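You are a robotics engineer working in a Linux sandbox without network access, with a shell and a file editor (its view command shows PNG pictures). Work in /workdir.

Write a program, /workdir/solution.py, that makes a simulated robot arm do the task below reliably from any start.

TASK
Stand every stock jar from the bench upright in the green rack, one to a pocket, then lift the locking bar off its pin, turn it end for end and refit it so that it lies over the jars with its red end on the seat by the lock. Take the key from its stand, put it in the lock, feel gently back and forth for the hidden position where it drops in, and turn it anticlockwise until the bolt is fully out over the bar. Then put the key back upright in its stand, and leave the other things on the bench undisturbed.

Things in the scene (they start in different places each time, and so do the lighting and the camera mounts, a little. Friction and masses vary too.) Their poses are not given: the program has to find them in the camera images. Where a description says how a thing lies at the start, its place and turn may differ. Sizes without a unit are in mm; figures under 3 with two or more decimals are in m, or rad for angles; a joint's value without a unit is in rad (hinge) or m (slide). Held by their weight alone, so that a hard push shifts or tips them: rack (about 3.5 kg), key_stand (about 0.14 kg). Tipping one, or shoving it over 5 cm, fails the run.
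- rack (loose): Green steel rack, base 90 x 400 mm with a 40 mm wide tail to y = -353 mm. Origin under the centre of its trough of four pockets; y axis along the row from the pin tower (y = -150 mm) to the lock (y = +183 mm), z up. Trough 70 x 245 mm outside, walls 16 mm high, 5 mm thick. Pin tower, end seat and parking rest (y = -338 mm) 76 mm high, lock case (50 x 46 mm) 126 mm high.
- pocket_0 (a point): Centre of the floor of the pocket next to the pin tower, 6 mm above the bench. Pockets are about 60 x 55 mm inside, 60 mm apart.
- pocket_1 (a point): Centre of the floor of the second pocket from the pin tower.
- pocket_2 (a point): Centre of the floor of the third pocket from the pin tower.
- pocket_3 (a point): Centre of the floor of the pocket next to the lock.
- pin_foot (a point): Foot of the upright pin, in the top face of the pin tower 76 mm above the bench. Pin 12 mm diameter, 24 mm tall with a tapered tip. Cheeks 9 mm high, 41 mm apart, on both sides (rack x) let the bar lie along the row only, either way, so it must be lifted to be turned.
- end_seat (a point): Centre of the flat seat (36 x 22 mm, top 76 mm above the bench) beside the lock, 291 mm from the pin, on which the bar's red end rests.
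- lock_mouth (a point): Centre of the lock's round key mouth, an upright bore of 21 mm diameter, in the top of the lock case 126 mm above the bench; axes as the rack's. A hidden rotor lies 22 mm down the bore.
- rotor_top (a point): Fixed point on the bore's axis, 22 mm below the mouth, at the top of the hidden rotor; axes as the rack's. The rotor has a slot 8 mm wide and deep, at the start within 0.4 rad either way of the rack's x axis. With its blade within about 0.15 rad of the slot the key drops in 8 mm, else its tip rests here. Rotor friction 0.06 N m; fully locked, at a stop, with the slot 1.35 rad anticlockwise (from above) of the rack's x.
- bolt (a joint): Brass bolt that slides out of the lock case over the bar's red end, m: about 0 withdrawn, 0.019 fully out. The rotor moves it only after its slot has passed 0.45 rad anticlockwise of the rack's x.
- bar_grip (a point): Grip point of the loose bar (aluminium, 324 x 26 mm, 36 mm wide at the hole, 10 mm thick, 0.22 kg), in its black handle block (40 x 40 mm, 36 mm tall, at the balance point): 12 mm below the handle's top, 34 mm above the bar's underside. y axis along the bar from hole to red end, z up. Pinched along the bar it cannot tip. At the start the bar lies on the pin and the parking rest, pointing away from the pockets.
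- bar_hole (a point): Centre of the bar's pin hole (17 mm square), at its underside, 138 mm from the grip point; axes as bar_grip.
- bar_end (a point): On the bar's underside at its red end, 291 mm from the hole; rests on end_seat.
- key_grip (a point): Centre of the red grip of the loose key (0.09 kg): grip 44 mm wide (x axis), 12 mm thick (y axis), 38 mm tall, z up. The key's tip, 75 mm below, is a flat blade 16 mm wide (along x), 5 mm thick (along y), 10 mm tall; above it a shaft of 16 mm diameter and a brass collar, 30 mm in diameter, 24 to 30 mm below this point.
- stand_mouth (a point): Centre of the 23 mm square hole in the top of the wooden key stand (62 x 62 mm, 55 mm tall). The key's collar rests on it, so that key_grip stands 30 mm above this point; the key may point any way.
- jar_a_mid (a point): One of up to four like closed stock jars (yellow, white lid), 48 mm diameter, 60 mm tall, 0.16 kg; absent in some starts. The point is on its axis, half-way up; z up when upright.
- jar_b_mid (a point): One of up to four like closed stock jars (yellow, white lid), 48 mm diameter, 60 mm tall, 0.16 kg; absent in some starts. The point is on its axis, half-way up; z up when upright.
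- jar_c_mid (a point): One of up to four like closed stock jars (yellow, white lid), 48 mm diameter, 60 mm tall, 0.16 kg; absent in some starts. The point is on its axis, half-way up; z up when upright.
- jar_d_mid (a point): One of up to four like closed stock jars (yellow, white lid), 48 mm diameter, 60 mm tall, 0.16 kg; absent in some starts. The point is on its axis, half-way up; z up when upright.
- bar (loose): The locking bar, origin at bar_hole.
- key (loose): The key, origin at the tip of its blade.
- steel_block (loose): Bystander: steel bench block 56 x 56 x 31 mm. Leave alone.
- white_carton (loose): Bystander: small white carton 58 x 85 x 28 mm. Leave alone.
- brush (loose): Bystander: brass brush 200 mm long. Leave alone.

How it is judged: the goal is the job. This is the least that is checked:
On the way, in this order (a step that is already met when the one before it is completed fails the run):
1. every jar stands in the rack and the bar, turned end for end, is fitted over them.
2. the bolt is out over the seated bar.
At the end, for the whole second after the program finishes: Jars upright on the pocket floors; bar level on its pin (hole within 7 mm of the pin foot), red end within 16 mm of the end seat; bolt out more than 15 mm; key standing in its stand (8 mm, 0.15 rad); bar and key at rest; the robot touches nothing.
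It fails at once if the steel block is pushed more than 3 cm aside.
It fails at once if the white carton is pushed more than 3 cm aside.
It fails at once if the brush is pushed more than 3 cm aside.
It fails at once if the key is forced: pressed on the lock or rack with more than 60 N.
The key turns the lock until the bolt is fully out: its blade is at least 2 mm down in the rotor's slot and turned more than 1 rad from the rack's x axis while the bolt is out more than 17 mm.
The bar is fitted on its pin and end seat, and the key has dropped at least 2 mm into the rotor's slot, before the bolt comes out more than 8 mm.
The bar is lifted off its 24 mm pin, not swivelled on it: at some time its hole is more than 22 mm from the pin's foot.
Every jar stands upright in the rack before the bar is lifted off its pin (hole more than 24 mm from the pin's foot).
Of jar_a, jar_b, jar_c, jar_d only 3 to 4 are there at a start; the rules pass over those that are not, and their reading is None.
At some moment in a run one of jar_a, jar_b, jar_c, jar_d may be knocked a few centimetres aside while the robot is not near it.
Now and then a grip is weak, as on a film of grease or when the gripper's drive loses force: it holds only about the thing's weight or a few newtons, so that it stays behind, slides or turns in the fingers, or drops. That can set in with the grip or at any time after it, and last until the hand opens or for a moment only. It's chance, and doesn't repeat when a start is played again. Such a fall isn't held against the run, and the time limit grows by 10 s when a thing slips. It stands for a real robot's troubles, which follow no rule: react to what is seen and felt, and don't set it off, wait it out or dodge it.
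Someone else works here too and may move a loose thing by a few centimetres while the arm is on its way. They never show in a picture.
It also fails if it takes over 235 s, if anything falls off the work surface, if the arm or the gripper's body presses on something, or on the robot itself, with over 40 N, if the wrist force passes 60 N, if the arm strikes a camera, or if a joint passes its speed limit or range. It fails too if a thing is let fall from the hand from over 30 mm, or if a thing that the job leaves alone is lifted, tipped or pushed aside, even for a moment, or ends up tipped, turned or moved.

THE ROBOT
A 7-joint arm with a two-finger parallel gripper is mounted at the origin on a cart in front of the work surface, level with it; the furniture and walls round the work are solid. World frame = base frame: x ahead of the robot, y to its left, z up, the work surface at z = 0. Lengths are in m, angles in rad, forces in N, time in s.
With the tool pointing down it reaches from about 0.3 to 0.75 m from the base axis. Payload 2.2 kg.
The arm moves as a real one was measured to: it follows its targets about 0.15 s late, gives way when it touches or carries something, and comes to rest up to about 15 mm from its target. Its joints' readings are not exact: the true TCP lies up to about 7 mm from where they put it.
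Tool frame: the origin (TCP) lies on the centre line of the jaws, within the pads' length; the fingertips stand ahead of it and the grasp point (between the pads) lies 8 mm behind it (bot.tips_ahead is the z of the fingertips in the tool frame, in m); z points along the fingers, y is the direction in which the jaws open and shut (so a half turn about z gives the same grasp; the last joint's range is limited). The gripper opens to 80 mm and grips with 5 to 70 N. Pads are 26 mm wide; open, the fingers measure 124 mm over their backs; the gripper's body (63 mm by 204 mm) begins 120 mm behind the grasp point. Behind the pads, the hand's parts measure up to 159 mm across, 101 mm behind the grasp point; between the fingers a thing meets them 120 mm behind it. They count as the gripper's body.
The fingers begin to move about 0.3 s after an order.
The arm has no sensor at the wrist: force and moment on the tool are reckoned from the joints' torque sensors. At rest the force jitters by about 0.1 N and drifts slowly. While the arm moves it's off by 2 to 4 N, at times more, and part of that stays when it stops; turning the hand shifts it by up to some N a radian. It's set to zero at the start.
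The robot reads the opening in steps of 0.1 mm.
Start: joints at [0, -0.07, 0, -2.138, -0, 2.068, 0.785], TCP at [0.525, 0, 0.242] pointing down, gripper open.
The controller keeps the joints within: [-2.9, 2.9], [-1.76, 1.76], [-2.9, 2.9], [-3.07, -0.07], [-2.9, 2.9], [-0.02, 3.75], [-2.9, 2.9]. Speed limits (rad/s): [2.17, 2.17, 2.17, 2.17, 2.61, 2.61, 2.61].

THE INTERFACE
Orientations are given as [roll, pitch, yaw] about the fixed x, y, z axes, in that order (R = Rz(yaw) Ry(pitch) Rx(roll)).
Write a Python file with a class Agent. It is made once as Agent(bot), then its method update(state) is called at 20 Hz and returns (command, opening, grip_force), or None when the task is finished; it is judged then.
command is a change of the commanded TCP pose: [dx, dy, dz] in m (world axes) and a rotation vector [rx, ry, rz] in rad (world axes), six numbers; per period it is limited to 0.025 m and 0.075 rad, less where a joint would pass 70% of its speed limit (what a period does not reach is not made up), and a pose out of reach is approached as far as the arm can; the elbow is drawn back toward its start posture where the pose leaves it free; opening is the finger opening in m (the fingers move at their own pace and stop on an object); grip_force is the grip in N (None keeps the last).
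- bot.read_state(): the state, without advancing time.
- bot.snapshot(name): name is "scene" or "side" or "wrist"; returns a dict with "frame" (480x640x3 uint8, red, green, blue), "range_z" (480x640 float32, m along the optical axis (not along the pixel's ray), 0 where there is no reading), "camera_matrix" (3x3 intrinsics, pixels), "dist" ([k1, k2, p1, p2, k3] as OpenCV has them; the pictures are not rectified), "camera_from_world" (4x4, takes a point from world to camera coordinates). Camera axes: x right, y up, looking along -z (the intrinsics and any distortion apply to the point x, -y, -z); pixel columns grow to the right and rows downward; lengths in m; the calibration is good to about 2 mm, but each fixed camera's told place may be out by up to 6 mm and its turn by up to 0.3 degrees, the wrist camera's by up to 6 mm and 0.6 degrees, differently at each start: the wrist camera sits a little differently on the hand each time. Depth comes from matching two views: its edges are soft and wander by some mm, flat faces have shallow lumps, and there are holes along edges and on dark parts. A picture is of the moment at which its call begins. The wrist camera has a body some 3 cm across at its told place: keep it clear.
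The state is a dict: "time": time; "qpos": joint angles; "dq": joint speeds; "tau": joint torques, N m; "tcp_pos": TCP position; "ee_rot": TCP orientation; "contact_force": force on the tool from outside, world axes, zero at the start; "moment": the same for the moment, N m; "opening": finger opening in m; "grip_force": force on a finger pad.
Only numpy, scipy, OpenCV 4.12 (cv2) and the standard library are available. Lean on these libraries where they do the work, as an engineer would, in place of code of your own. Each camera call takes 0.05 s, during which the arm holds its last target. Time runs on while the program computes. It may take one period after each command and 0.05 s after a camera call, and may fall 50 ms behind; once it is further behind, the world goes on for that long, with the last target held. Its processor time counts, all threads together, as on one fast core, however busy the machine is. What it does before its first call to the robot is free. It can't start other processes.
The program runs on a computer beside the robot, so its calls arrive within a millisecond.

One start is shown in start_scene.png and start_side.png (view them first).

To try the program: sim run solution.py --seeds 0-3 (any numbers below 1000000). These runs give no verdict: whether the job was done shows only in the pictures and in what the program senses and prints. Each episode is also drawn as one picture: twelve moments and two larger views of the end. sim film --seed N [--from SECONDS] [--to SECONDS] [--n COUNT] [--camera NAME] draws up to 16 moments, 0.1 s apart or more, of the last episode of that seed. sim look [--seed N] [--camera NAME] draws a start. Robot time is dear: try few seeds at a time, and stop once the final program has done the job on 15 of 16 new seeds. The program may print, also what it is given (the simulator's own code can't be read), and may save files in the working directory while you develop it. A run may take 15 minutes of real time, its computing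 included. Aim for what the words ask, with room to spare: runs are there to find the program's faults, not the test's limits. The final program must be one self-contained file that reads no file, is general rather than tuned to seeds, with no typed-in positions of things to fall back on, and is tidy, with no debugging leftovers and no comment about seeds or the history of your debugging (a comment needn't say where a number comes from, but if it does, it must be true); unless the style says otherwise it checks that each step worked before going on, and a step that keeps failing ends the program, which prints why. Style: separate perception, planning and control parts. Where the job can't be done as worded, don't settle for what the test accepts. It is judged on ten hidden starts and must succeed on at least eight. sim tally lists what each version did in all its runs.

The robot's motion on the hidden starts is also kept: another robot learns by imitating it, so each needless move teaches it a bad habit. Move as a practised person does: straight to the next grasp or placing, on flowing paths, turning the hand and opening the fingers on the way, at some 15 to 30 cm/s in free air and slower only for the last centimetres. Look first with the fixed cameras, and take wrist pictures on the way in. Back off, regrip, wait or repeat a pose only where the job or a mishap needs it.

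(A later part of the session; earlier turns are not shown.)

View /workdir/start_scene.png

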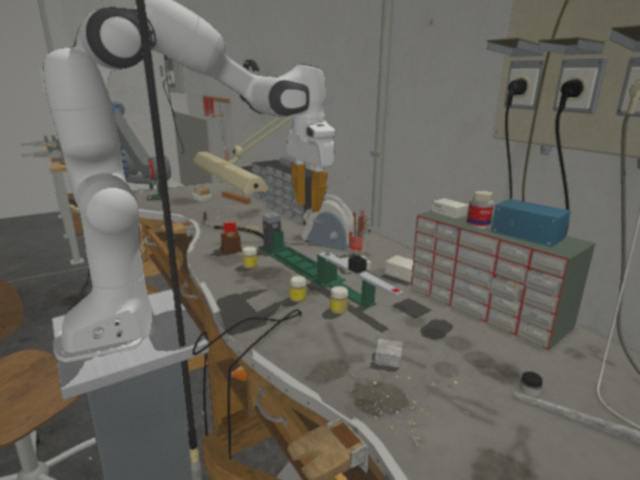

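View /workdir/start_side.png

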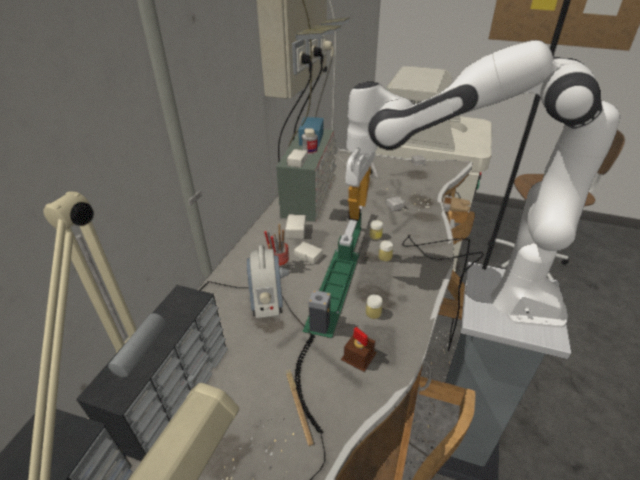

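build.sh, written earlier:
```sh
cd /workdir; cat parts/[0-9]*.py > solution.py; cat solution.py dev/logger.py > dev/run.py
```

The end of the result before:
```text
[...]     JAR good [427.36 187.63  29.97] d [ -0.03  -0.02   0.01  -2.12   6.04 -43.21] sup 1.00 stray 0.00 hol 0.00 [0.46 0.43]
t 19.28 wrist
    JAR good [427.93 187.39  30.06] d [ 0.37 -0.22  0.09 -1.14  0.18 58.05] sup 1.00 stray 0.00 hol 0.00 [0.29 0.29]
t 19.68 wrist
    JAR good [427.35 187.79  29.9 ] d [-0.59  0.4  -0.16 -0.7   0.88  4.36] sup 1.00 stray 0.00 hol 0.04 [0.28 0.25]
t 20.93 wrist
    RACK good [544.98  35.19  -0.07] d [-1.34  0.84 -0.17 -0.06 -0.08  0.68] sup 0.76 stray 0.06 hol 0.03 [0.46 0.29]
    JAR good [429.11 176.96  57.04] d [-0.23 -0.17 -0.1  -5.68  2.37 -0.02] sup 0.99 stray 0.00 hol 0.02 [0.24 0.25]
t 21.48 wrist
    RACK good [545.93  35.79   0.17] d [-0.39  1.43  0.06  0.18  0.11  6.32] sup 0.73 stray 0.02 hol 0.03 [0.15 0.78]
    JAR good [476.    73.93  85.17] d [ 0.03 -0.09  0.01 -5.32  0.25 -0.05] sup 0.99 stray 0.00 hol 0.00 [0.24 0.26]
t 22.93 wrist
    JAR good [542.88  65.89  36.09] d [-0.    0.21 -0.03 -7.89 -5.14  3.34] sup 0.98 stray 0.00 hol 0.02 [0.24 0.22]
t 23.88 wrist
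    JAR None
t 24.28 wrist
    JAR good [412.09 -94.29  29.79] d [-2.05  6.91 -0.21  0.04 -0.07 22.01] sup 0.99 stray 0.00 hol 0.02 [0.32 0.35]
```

```bash
cd /workdir && cat > dev/mz.py <<'E'
import sys
from pt import *
import pickle
P=[]
for k in sys.argv[1:]:
    log,n,fits=pickle.load(open(f'data/run_{k}.pkl','rb')); r=[f[3][0] for f in fits if f[1]=='RACK' and f[3]][-1]
    L=[i for i,l in enumerate(log) if 'press' in l['where']]; L=log[L[0]-5:L[-1]+10]
    g=lambda k:np.array([l[k] for l in L]); t=g('time')
    ang=wrap(g('here')[:,5]-yaw_of(r))
    P.append((k+' ang/4, Mz, z/50mm, ref',t,np.c_[ang/4,g('moment')[:,2],(g('here')[:,2]-g('here')[-1,2])*20,wrap(g('ref')[:,5]-yaw_of(r))/4]))
plot(P,'pics/a.png',H=300)
E
python3 dev/mz.py 95578 69548 84909 79676 78294
```

View /workdir/pics/a.png

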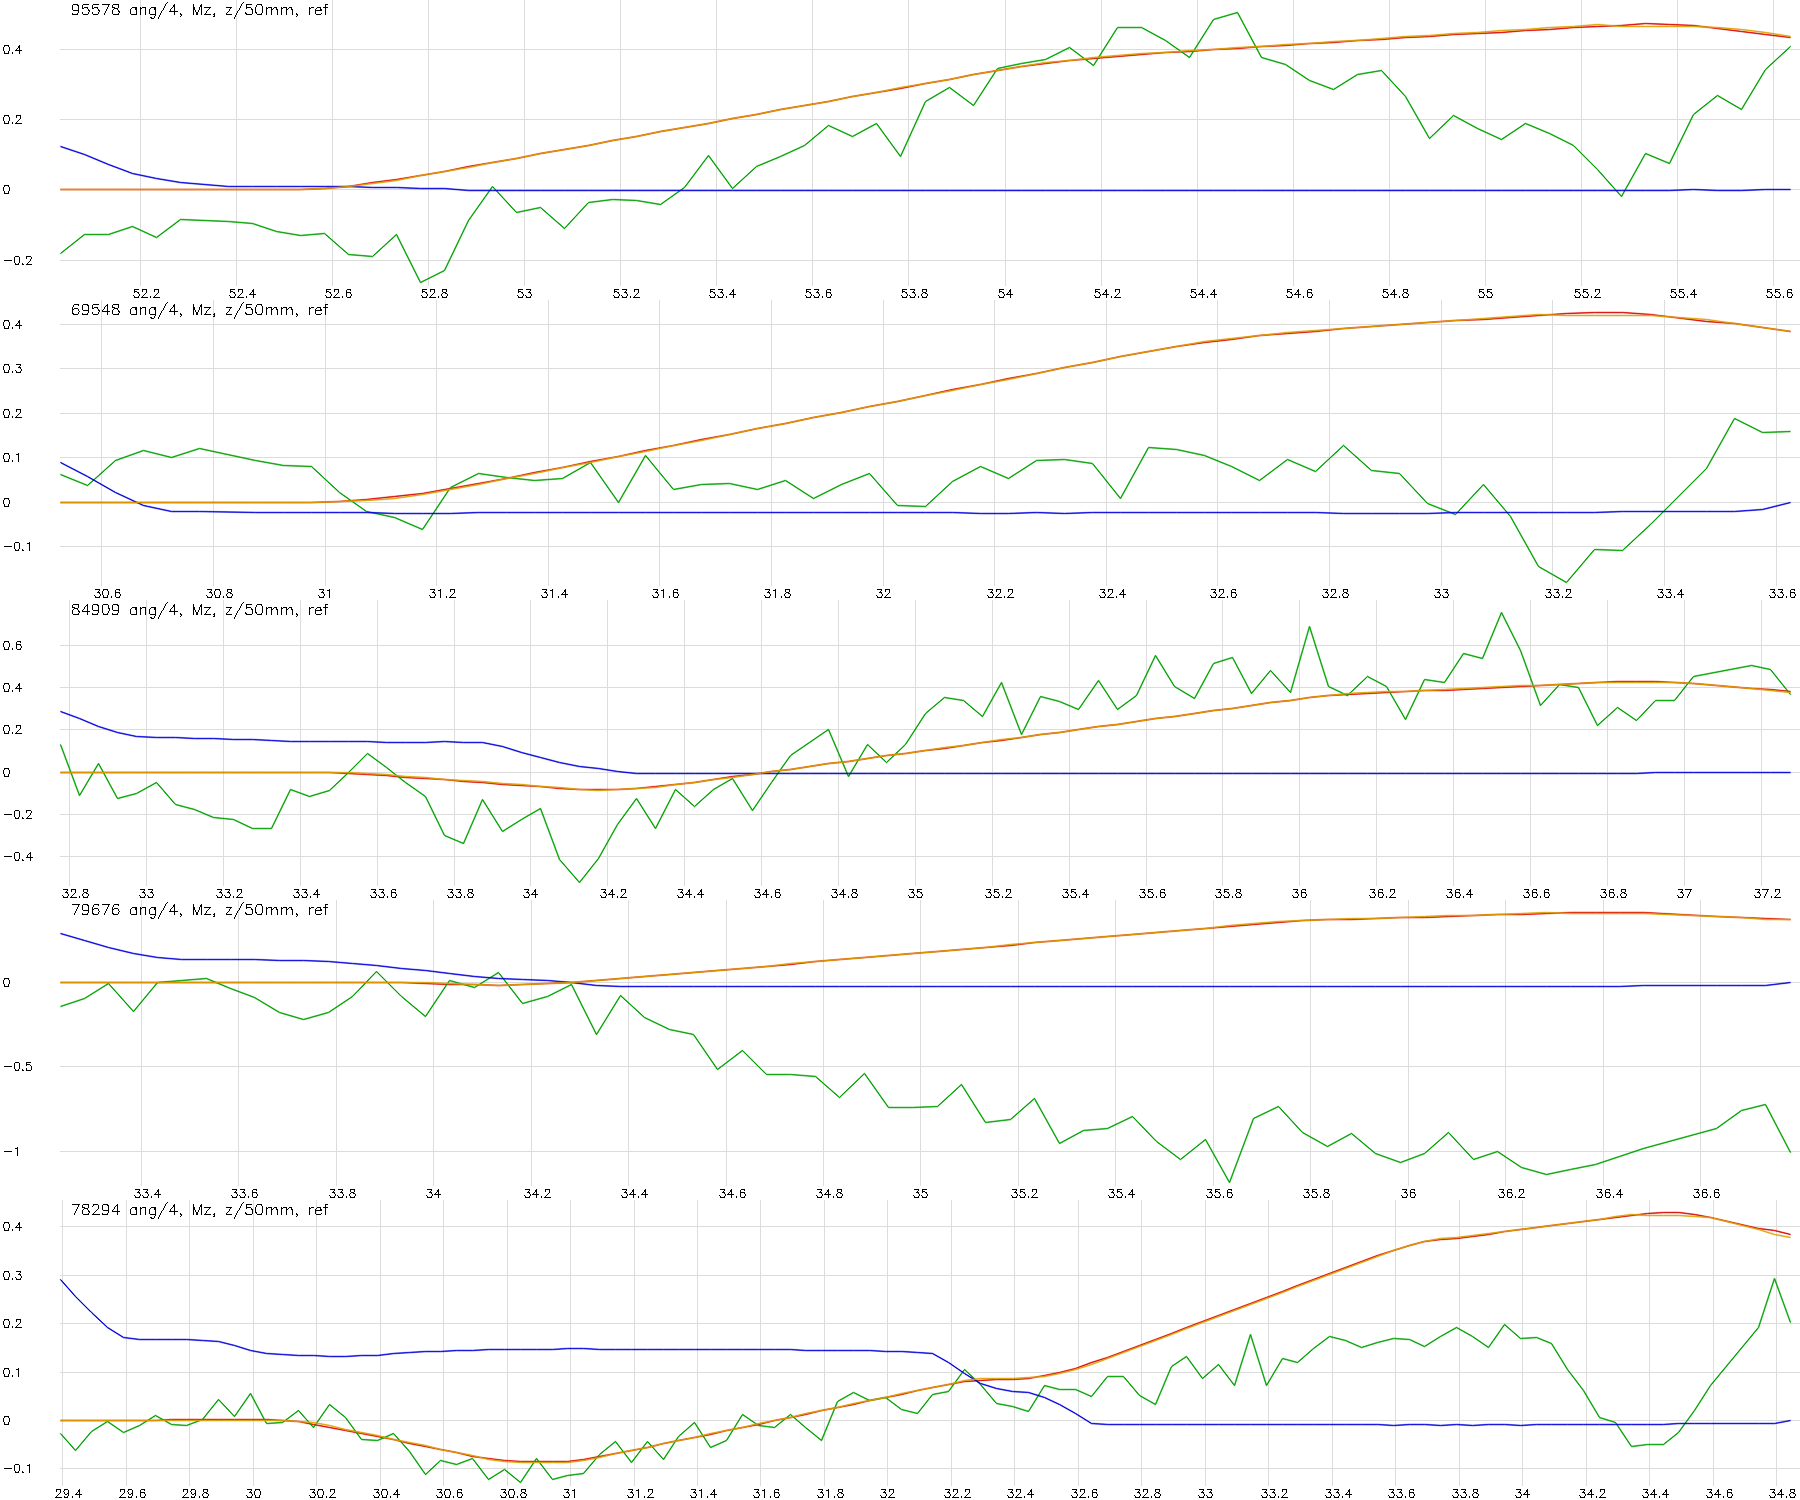

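```bash
cd /workdir && sed -i "s/g('moment')\[:,2\]/-g('tau')[:,6]/" dev/mz.py && python3 dev/mz.py 95578 69548 84909 79676 78294
```

View /workdir/pics/a.png

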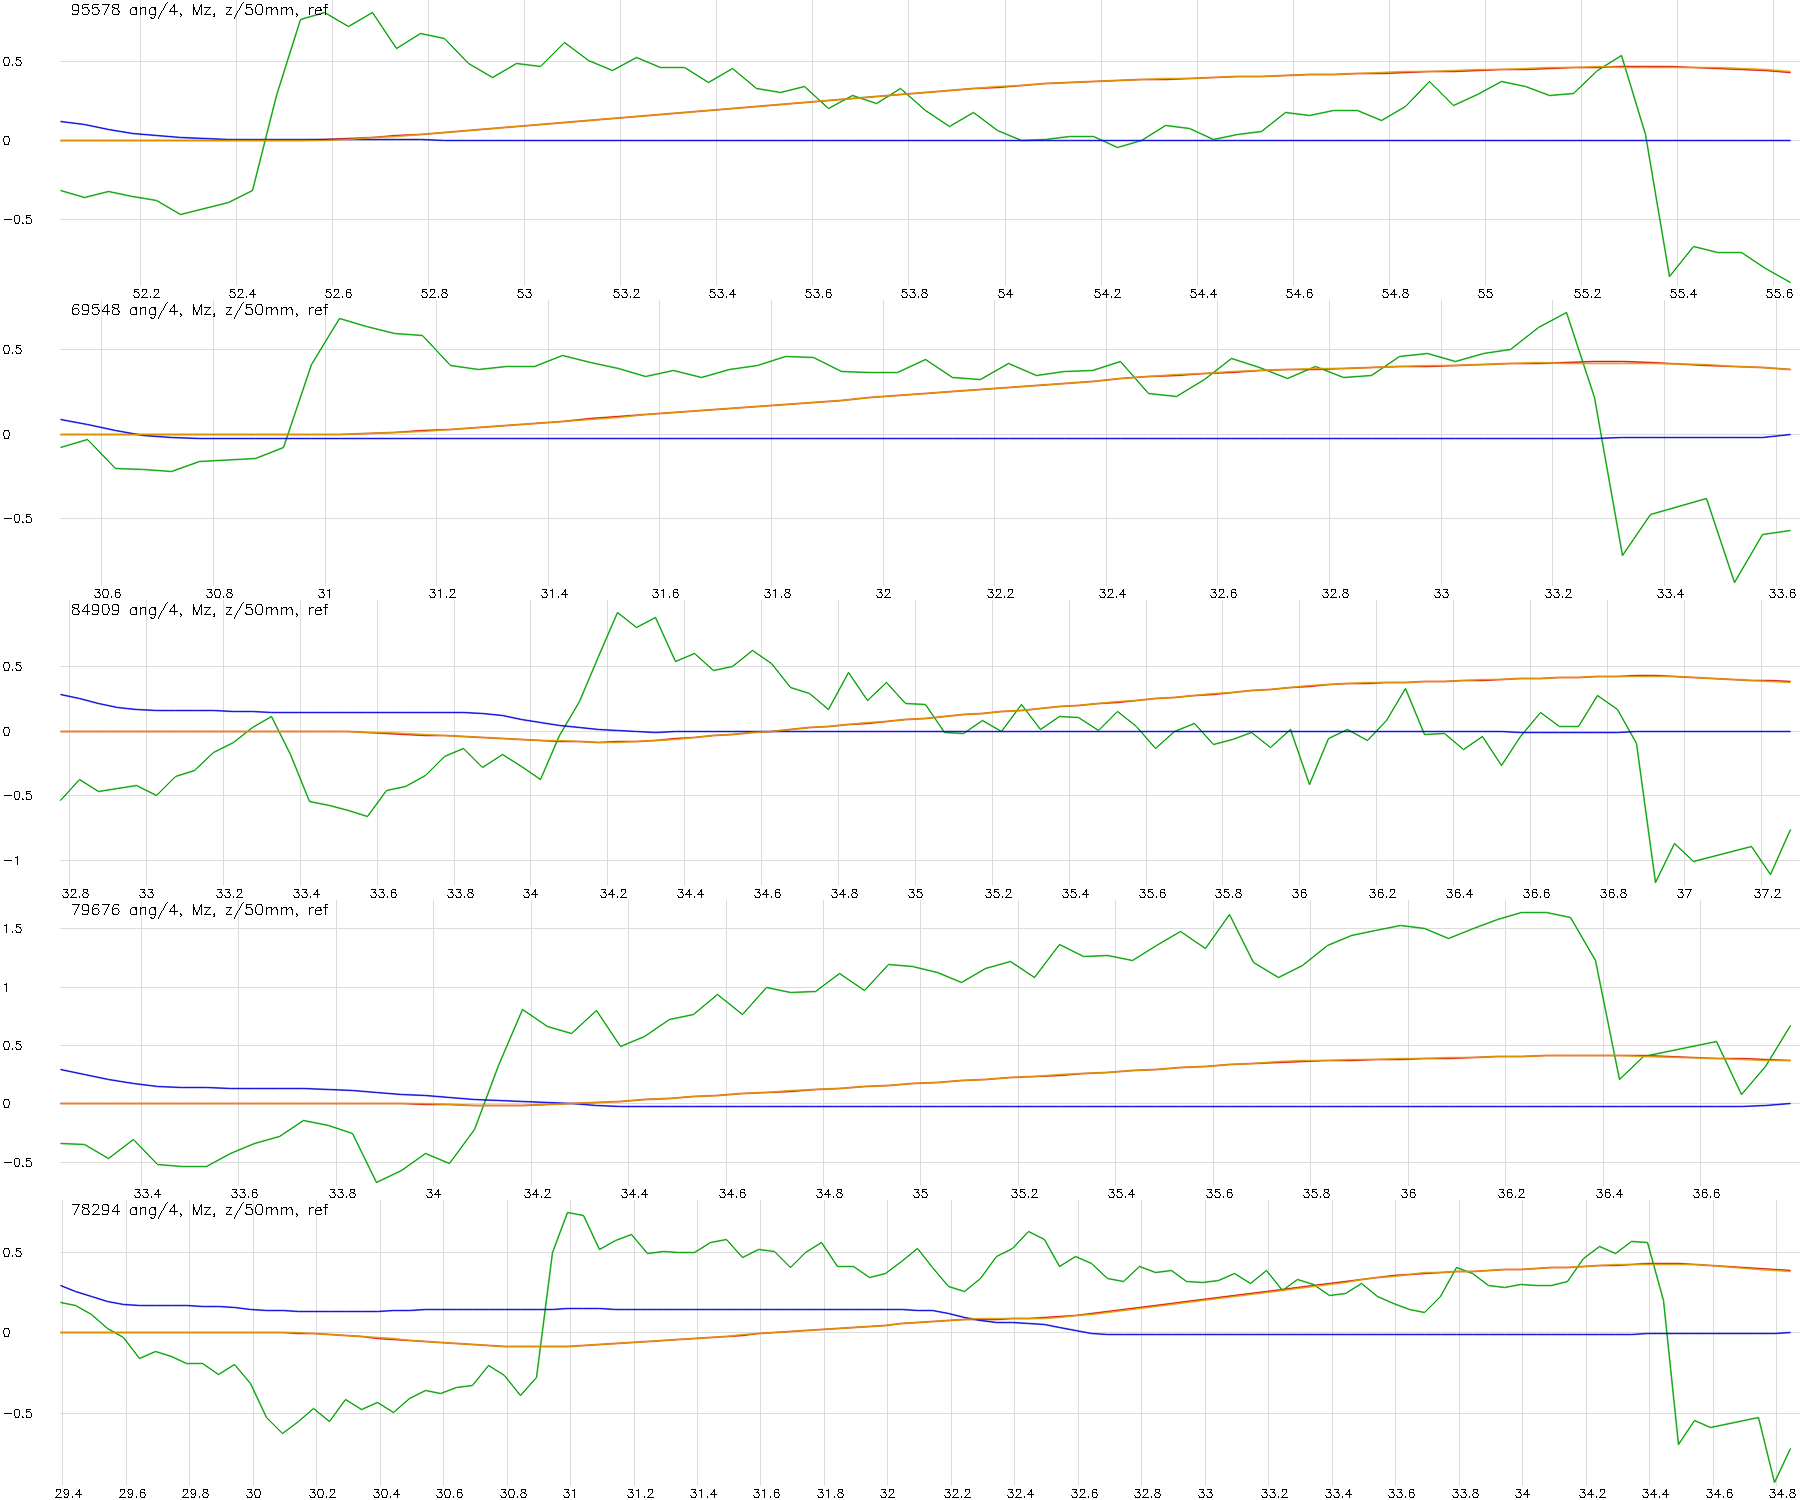

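```bash
cd /workdir && cat > /tmp/e1.py <<'E'
import sys; sys.path.append('dev')
from ed import sub
sub('2a_view','''    vivid = colours & GREY == 0
    stray = np.mean(distance[vivid] > 0.003 + noise) if vivid.sum() > 10 else 0.0
''','''    vivid = colours & (GREY | BRASS) == 0
    stray = np.sum(distance[vivid] > 0.003 + noise) / (vivid.sum() + 40)
''')
sub('2b_find','''def search(view, shape, place, radius):
    """Fit a thing that may lie anyhow within a radius of a place, starting from its first part."""
    anchor, rotations, fits = shape.parts[0], orientations(shape), []
    centres = clusters(thinned(view.near(place, radius, anchor.colour), 3000), 0.035, 15)
    for centre in sorted(centres, key=lambda centre: norm(centre - place))[:3]:
        middle = centre + 0.7 * anchor.half.min() * unit(centre - view.pose[:3, 3])
        size = np.linalg.norm(shape.flesh - anchor.centre, axis=1).max() + 0.008
        chosen = thinned(np.flatnonzero((np.linalg.norm(view.points - middle, axis=1) < size) & (view.points[:, 2] > 0.005)
                                        & (view.colours & np.bitwise_or.reduce(shape.colours) > 0)), 120)
        if len(chosen) < 25:
            continue
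''','''def search(view, shape, place, radius):
    """Fits of a thing that may lie anyhow near a place: the best at each patch of its first part's colour."""
    anchor, rotations = shape.parts[0], orientations(shape)
    size = np.linalg.norm(shape.flesh - anchor.centre, axis=1).max() + 0.008
    likely = (view.points[:, 2] > 0.005) & (view.colours & np.bitwise_or.reduce(shape.colours) > 0)
    centres = clusters(thinned(view.near(place, radius, anchor.colour), 3000), 0.035, 15)
    for centre in sorted(centres, key=lambda centre: norm(centre - place))[:3]:
        middle, fits = centre + 0.7 * anchor.half.min() * unit(centre - view.pose[:3, 3]), []
        chosen = thinned(np.flatnonzero(likely & (np.linalg.norm(view.points - middle, axis=1) < size)), 120)
        if len(chosen) < 25:
            continue
''')
sub('2b_find','''    return max(fits, key=lambda scored: scored[0])[1] if fits else None
''','''        if fits:
            yield max(fits, key=lambda scored: scored[0])[1]
''')
sub('2b_find','''            elif apart[index, matches[index]] > 0.012:''','''            elif apart[index, matches[index]] > 0.012 or loose[matches[index]].lost:''')
sub('2b_find','''        view = view.without(self.bodies(without=thing))
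        view.keep((view.colours & GREY == 0) | (view.points[:, 2] > self.clutter.at(view.points) + 0.005))
        return self.accept(thing, search(view, thing.kind.shape, thing.pose[:3, 3], radius))
''','''        shape, place = thing.kind.shape, thing.pose[:3, 3]
        view = view.without(self.bodies(without=thing))
        view.keep((view.colours & GREY == 0) | (view.points[:, 2] > self.clutter.at(view.points) + 0.005))
        for pose in self.resting_poses(thing):
            fit = find_upright_key(view, pose[:3, 3]) if thing is self.key else track(view, shape, pose, STANDING)
            if fit and fit.support > 0.8 and self.accept(thing, fit):
                return True
        return any(self.accept(thing, fit) for fit in search(view, shape, place, radius))

    def resting_poses(self, thing):
        """Where a thing that has slipped is most likely to have stayed."""
        if thing is self.bar:
            return self.rack @ BAR_PARKED, self.rack @ BAR_FITTED
        if thing is self.key:
            return (displaced(self.stand, rise(KEY_OVER_STAND)),
                    self.rack @ make_pose(LOCK_MOUTH - KEY_TIP - UP * (ROTOR_DEPTH + SLOT_DEPTH)))
        return (upright([*thing.pose[:2, 3], JAR_HALF]),)
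''')
sub('4b_skills','''        found = fit(0.004, 0.008, (0.005, 0.002))
        if found is None or norm((found.pose - expected)[:3, 3]) > 0.0025:
            found = fit(0.02, 0.4, WIDE_REACHES)
''','''        found = fit(0.004, 0.008, (0.005, 0.002))
        if found is None or norm((found.pose - expected)[:3, 3]) > 0.0025:
            found = fit(0.02, 0.4, WIDE_REACHES)
            if found and norm(twist_between(expected, found.pose)[3:]) < 0.06:      # it has only slid
                expected[:3, 3] = found.pose[:3, 3]
                found = fit(0.004, 0.012, (0.005, 0.002)) or found
''')
sub('4b_skills','''        view = self.cameras.wrist()
        self.arm.sense(self.bot.read_state())
        return view
''','''        view = self.cameras.wrist()
        self.catch_up()
        return view
''')
sub('4b_skills','''        views = [self.cameras.fixed(name) for name in names]
        self.arm.sense(self.bot.read_state())
        return views
''','''        views = [self.cameras.fixed(name) for name in names]
        self.catch_up()
        return views
''')
sub('4b_skills','''    def wait(self, duration''','''    def catch_up(self):
        """Read the arm afresh; returns the time that has run on since it was last read."""
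        before = self.arm.time
        self.arm.sense(self.bot.read_state())
        return self.arm.time - before

    def wait(self, duration''')
sub('4b_skills','''        arm.path.add(*hop.strokes)
        return hop.arrival
''','''        delay = self.catch_up()
        for stroke in hop.strokes:
            stroke.start += delay
        arm.path.add(*hop.strokes)
        return hop.arrival + delay
''')
sub('4b_skills','''> 0.003 + 0.02 * lead:''','''> 0.007 + 0.015 * lead:''')
sub('5_job','''* [1, 1, 0, 0, 0, 0.2]) > 0.008:''','''* [1, 1, 0, 0, 0, 0.15]) > 0.014:''')
sub('5_job','''        for swing in np.array([-0.9, 0.9, -1.5, 1.5]) * SLOT_RANGE:
            if not dropped():
                stroke = self.start_key_turn(self.slot_angle + swing, 0.55)
''','''        swing = 0.9 * SLOT_RANGE
        for angle in (self.slot_angle - swing, self.slot_angle + swing, -1.5 * SLOT_RANGE, LOCKED_ANGLE):
            if not dropped():
                stroke = self.start_key_turn(angle, 0.55)
''')
sub('5_job','''        self.slot_angle = (self.slot_angle + 2 * SLOT_RANGE) % (6 * SLOT_RANGE) if self.slot_angle < 1 else 0.0
''','')
s=open('parts/5_job.py').read()
a=s.index("        moments, free = deque"); b=s.index("        arm.path, arm.stiff[:] = Path")
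sub('5_job',s[a:b],'''        moments, free, stopped = deque([arm.moment[2]] * 2, maxlen=8), arm.moment[2], False
        self.start_key_turn(stop - 0.1, 1.0, early=0.15)
        stroke = self.start_key_turn(stop + 0.16, 0.35, early=0.2)
        while not stopped and arm.time < stroke.end + arm.LAG:
            angle = self.key_angle()
            self.slot_angle = np.clip(angle - BLADE_PLAY, -SLOT_RANGE, LOCKED_ANGLE)
            moments.append(arm.moment[2])
            resistance = free - max(moments[-1], moments[-2])
            twisted = arm.opening > hand.load.width + 0.002
            if angle > stop:
                arm.stiff[5] = 0.0
                stopped = twisted or resistance > 0.15 and angle > stop + 0.03
            elif twisted or resistance > 0.45:
                raise Mishap("the key will not turn to the stop")
            else:           # the reckoned moment drifts as the hand turns
                free = np.median(moments)
            yield from hand.press(3.0, rest)
''')
sub('5_job','self.stops_felt += 1','self.stops_felt += stopped')
E
python3 /tmp/e1.py && sh dev/build.sh && cat > dev/t6.py <<'E'
import sys
from pt import *
R=[]
for k in sys.argv[1:]:
    log,shots,fits=load(k)
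    for i,n,guess,f,vp,hand in fits:
        s=shots[i]
        if s['name']!='wrist' or f is None or n not in('RACK',) or i<3: continue
        v=View(s,Lens(s,2),vp); x,y,z=v.in_frame(hand).T
        v.keep(~((np.abs(x)<.018)&(z<.014)&(np.abs(y)>s['state']['opening']/2-.002)&(v.colours&(BRASS|WOOD|YELLOW)>0))&(z>-.07))
        row=[]
        for d in ([0,0],[0,.015],[0,.025],[0,-.035],[0,.06],[.02,0]):
            g=fit_shape(v,RACK,f[0]@make_pose([*d,0]),np.array([0.003, 0.003, 0.0007, 0.001, 0.001, 0.006]))
            row.append('%5.1f %.3f %.2f|'%(norm((g.pose-f[0])[:3,3])*1000,g.stray,g.hollow) if g else 'None')
        print(k,'%5.1f'%s['state']['time'],*row)
E
python3 dev/t6.py 95578 69548 84909
```

```text
95578   3.4   0.3 0.031 0.06|   0.3 0.031 0.06|  21.9 0.031 0.38|  22.6 0.016 0.00|  46.1 0.031 0.48|  11.4 0.048 0.26|
95578   3.9   0.0 0.000 0.00|   8.2 0.017 0.19|  18.1 0.050 0.29|  35.7 0.162 0.50|  61.1 0.120 0.37|  11.5 0.083 0.20|
95578   7.5   0.1 0.000 0.00|   7.3 0.021 0.03|  17.5 0.129 0.03|  28.0 0.280 0.13|  57.6 0.202 0.16|   9.8 0.314 0.05|
95578  20.9   0.0 0.000 0.03|  12.2 0.054 0.29|  16.2 0.059 0.33|  31.4 0.119 0.39|  60.4 0.020 0.37|  11.6 0.131 0.06|
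95578  21.5   0.2 0.003 0.03|   9.1 0.060 0.09|  19.3 0.074 0.03|  32.2 0.103 0.30|  59.9 0.040 0.06|  12.1 0.117 0.16|
95578  25.7   0.1 0.000 0.00|  10.9 0.086 0.17|  18.8 0.146 0.11|  29.7 0.210 0.10|  56.0 0.390 0.15|   9.7 0.301 0.19|
95578  26.3   0.0 0.000 0.00|  12.1 0.066 0.03|  23.8 0.074 0.00|  34.7 0.066 0.11|  58.8 0.087 0.12|  13.5 0.195 0.21|
95578  26.7   0.0 0.000 0.00|  12.3 0.171 0.13|  24.4 0.178 0.19|  33.8 0.225 0.10|  57.9 0.238 0.28|  11.9 0.227 0.12|
95578  26.9   0.0 0.000 0.00|  14.0 0.164 0.13|  23.0 0.181 0.14|  35.0 0.215 0.07|  58.0 0.242 0.27|  10.3 0.221 0.08|
95578  32.5   0.2 0.000 0.00|  11.6 0.053 0.03|  18.9 0.094 0.05|  29.5 0.126 0.05|  56.5 0.331 0.12|   9.2 0.293 0.10|
95578  33.0   0.0 0.000 0.00|  12.3 0.080 0.14|  22.3 0.133 0.19|  34.6 0.088 0.03|  58.5 0.218 0.40|  16.4 0.182 0.18|
95578  33.5   0.1 0.000 0.03|  12.0 0.055 0.08|  21.3 0.102 0.05|  33.6 0.063 0.20|  58.9 0.098 0.15|  16.2 0.214 0.25|
95578  34.4   0.1 0.000 0.03|   5.0 0.035 0.03|  23.7 0.102 0.00|  33.6 0.102 0.19|  58.9 0.130 0.17|  16.0 0.231 0.25|
95578  37.3   0.2 0.000 0.00|  13.0 0.048 0.19|  16.3 0.064 0.17|  31.3 0.104 0.16|  58.3 0.205 0.28|  16.5 0.180 0.28|
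95578  37.7   0.4 0.000 0.00|  14.2 0.091 0.13|  21.8 0.115 0.17|  33.4 0.117 0.29|  57.8 0.273 0.31|  19.3 0.178 0.26|
95578  41.0   0.2 0.000 0.00|  11.8 0.168 0.06|  22.8 0.188 0.07|  22.9 0.062 0.11|  58.9 0.168 0.10|  10.0 0.199 0.14|
95578  41.5   0.1 0.000 0.02|   1.7 0.009 0.02|  14.1 0.152 0.06|  23.8 0.116 0.19|  60.2 0.246 0.14|  11.1 0.201 0.11|
95578  47.9   0.1 0.005 0.00|  12.0 0.042 0.04|  23.6 0.056 0.19|  33.4 0.110 0.07|  59.4 0.135 0.37|  18.1 0.161 0.38|
95578  48.4   0.0 0.000 0.00|  11.8 0.039 0.24|  23.0 0.059 0.29|  35.6 0.070 0.35|  59.6 0.031 0.44|  19.3 0.134 0.39|
95578  49.1   0.1 0.000 0.00|  12.1 0.032 0.21|  24.2 0.040 0.29|  35.8 0.081 0.36|  59.6 0.036 0.40|  18.7 0.121 0.39|
95578  50.0   0.2 0.004 0.00|  11.5 0.035 0.22|  22.1 0.039 0.28|  35.8 0.076 0.33|  59.6 0.066 0.39|  17.8 0.117 0.38|
95578  50.5   0.1 0.000 0.00|  10.3 0.040 0.24|  23.2 0.048 0.27|  35.8 0.066 0.36|  59.1 0.052 0.41|  17.7 0.140 0.41|
95578  50.7   0.0 0.004 0.02|  10.5 0.028 0.23|  22.7 0.040 0.27|  35.9 0.089 0.37|  59.8 0.052 0.41|  17.6 0.119 0.40|
69548   2.8   0.1 0.000 0.00|  12.9 0.103 0.16|  23.7 0.141 0.23|  35.4 0.118 0.07|  58.4 0.189 0.32|  15.1 0.195 0.26|
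69548   3.3   0.1 0.000 0.00|  11.1 0.127 0.14|  23.3 0.147 0.17|  34.6 0.176 0.23|  59.8 0.122 0.15|  14.2 0.158 0.12|
69548   8.2   0.3 0.000 0.00|  11.9 0.070 0.15|  19.6 0.127 0.19|  29.5 0.179 0.16|  58.2 0.385 0.24|  11.4 0.302 0.08|
69548   8.8   0.1 0.003 0.00|  12.7 0.077 0.06|  24.1 0.099 0.06|  34.5 0.091 0.07|  58.8 0.119 0.15|  12.9 0.189 0.18|
69548  14.7   0.1 0.004 0.00|  12.4 0.063 0.26|  17.5 0.089 0.29|  31.6 0.135 0.33|  60.1 0.469 0.27|  12.1 0.278 0.17|
69548  15.2   0.2 0.000 0.00|  13.6 0.063 0.04|  23.0 0.077 0.10|  36.9 0.066 0.10|  58.8 0.186 0.25|  16.2 0.198 0.18|
69548  18.3   0.1 0.000 0.00|  13.3 0.039 0.19|  18.8 0.071 0.17|  33.9 0.106 0.18|  59.1 0.191 0.27|  15.2 0.217 0.23|
69548  18.7   0.1 0.000 0.03|  11.4 0.071 0.15|  17.7 0.115 0.17|  32.9 0.115 0.29|  56.0 0.273 0.31|  20.1 0.163 0.28|
69548  22.0   0.1 0.000 0.00|   9.7 0.144 0.05|  23.2 0.159 0.04|  32.0 0.198 0.30|  59.7 0.105 0.06|   9.9 0.160 0.18|
69548  22.5   0.1 0.005 0.00|   1.0 0.008 0.00|  20.2 0.155 0.08|  33.4 0.196 0.33|  59.3 0.186 0.12|   9.4 0.170 0.13|
69548  28.8   0.1 0.000 0.02|  13.7 0.012 0.18|  16.9 0.024 0.18|  34.7 0.094 0.26|  54.3 0.008 0.41|  10.3 0.142 0.19|
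69548  29.3   0.0 0.000 0.00|  11.0 0.022 0.21|  21.5 0.033 0.27|  36.0 0.073 0.40|  60.1 0.011 0.38|  16.1 0.176 0.38|
84909   3.2   0.1 0.000 0.02|   4.4 0.000 0.10|  16.4 0.087 0.05|  31.0 0.152 0.33|  60.2 0.079 0.10|  11.5 0.146 0.15|
84909   7.2   0.3 0.000 0.00|  14.9 0.024 0.00|  25.5 0.024 0.00|  34.6 0.024 0.04|  60.0 0.011 0.00|   8.8 0.315 0.12|
84909   7.7   0.1 0.000 0.00|   9.8 0.090 0.08|  17.7 0.122 0.07|  32.8 0.153 0.33|  60.0 0.124 0.03|  13.3 0.215 0.15|
84909  16.7   0.2 0.004 0.00|  13.1 0.085 0.05|  15.3 0.089 0.05|  31.7 0.149 0.31|  58.4 0.395 0.18|  11.4 0.200 0.21|
84909  17.2   0.0 0.000 0.00|  13.3 0.064 0.16|  24.1 0.099 0.18|  35.2 0.069 0.06|  58.9 0.171 0.36|  17.1 0.184 0.19|
84909  20.0   0.1 0.000 0.00|  12.0 0.079 0.14|  21.7 0.120 0.17|  34.7 0.081 0.19|  59.2 0.169 0.27|  15.5 0.184 0.22|
84909  20.6   0.0 0.000 0.00|  13.1 0.078 0.12|  16.0 0.060 0.14|  32.4 0.098 0.21|  59.7 0.173 0.25|  21.1 0.192 0.28|
84909  24.1   0.1 0.000 0.00|   8.8 0.120 0.04|  20.0 0.133 0.04|  35.8 0.154 0.24|  59.6 0.107 0.04|  10.7 0.174 0.14|
84909  24.7   0.1 0.005 0.00|   7.9 0.121 0.09|  22.8 0.179 0.07|  29.7 0.175 0.22|  59.1 0.243 0.16|  10.3 0.198 0.05|
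84909  31.2   0.1 0.004 0.00|  10.5 0.040 0.17|  22.5 0.049 0.32|  31.8 0.078 0.13|  57.1 0.143 0.48|  14.9 0.161 0.36|
84909  31.8   0.0 0.000 0.00|  12.1 0.026 0.23|  24.4 0.055 0.28|  35.8 0.079 0.37|  59.5 0.034 0.40|  19.9 0.121 0.38|
```

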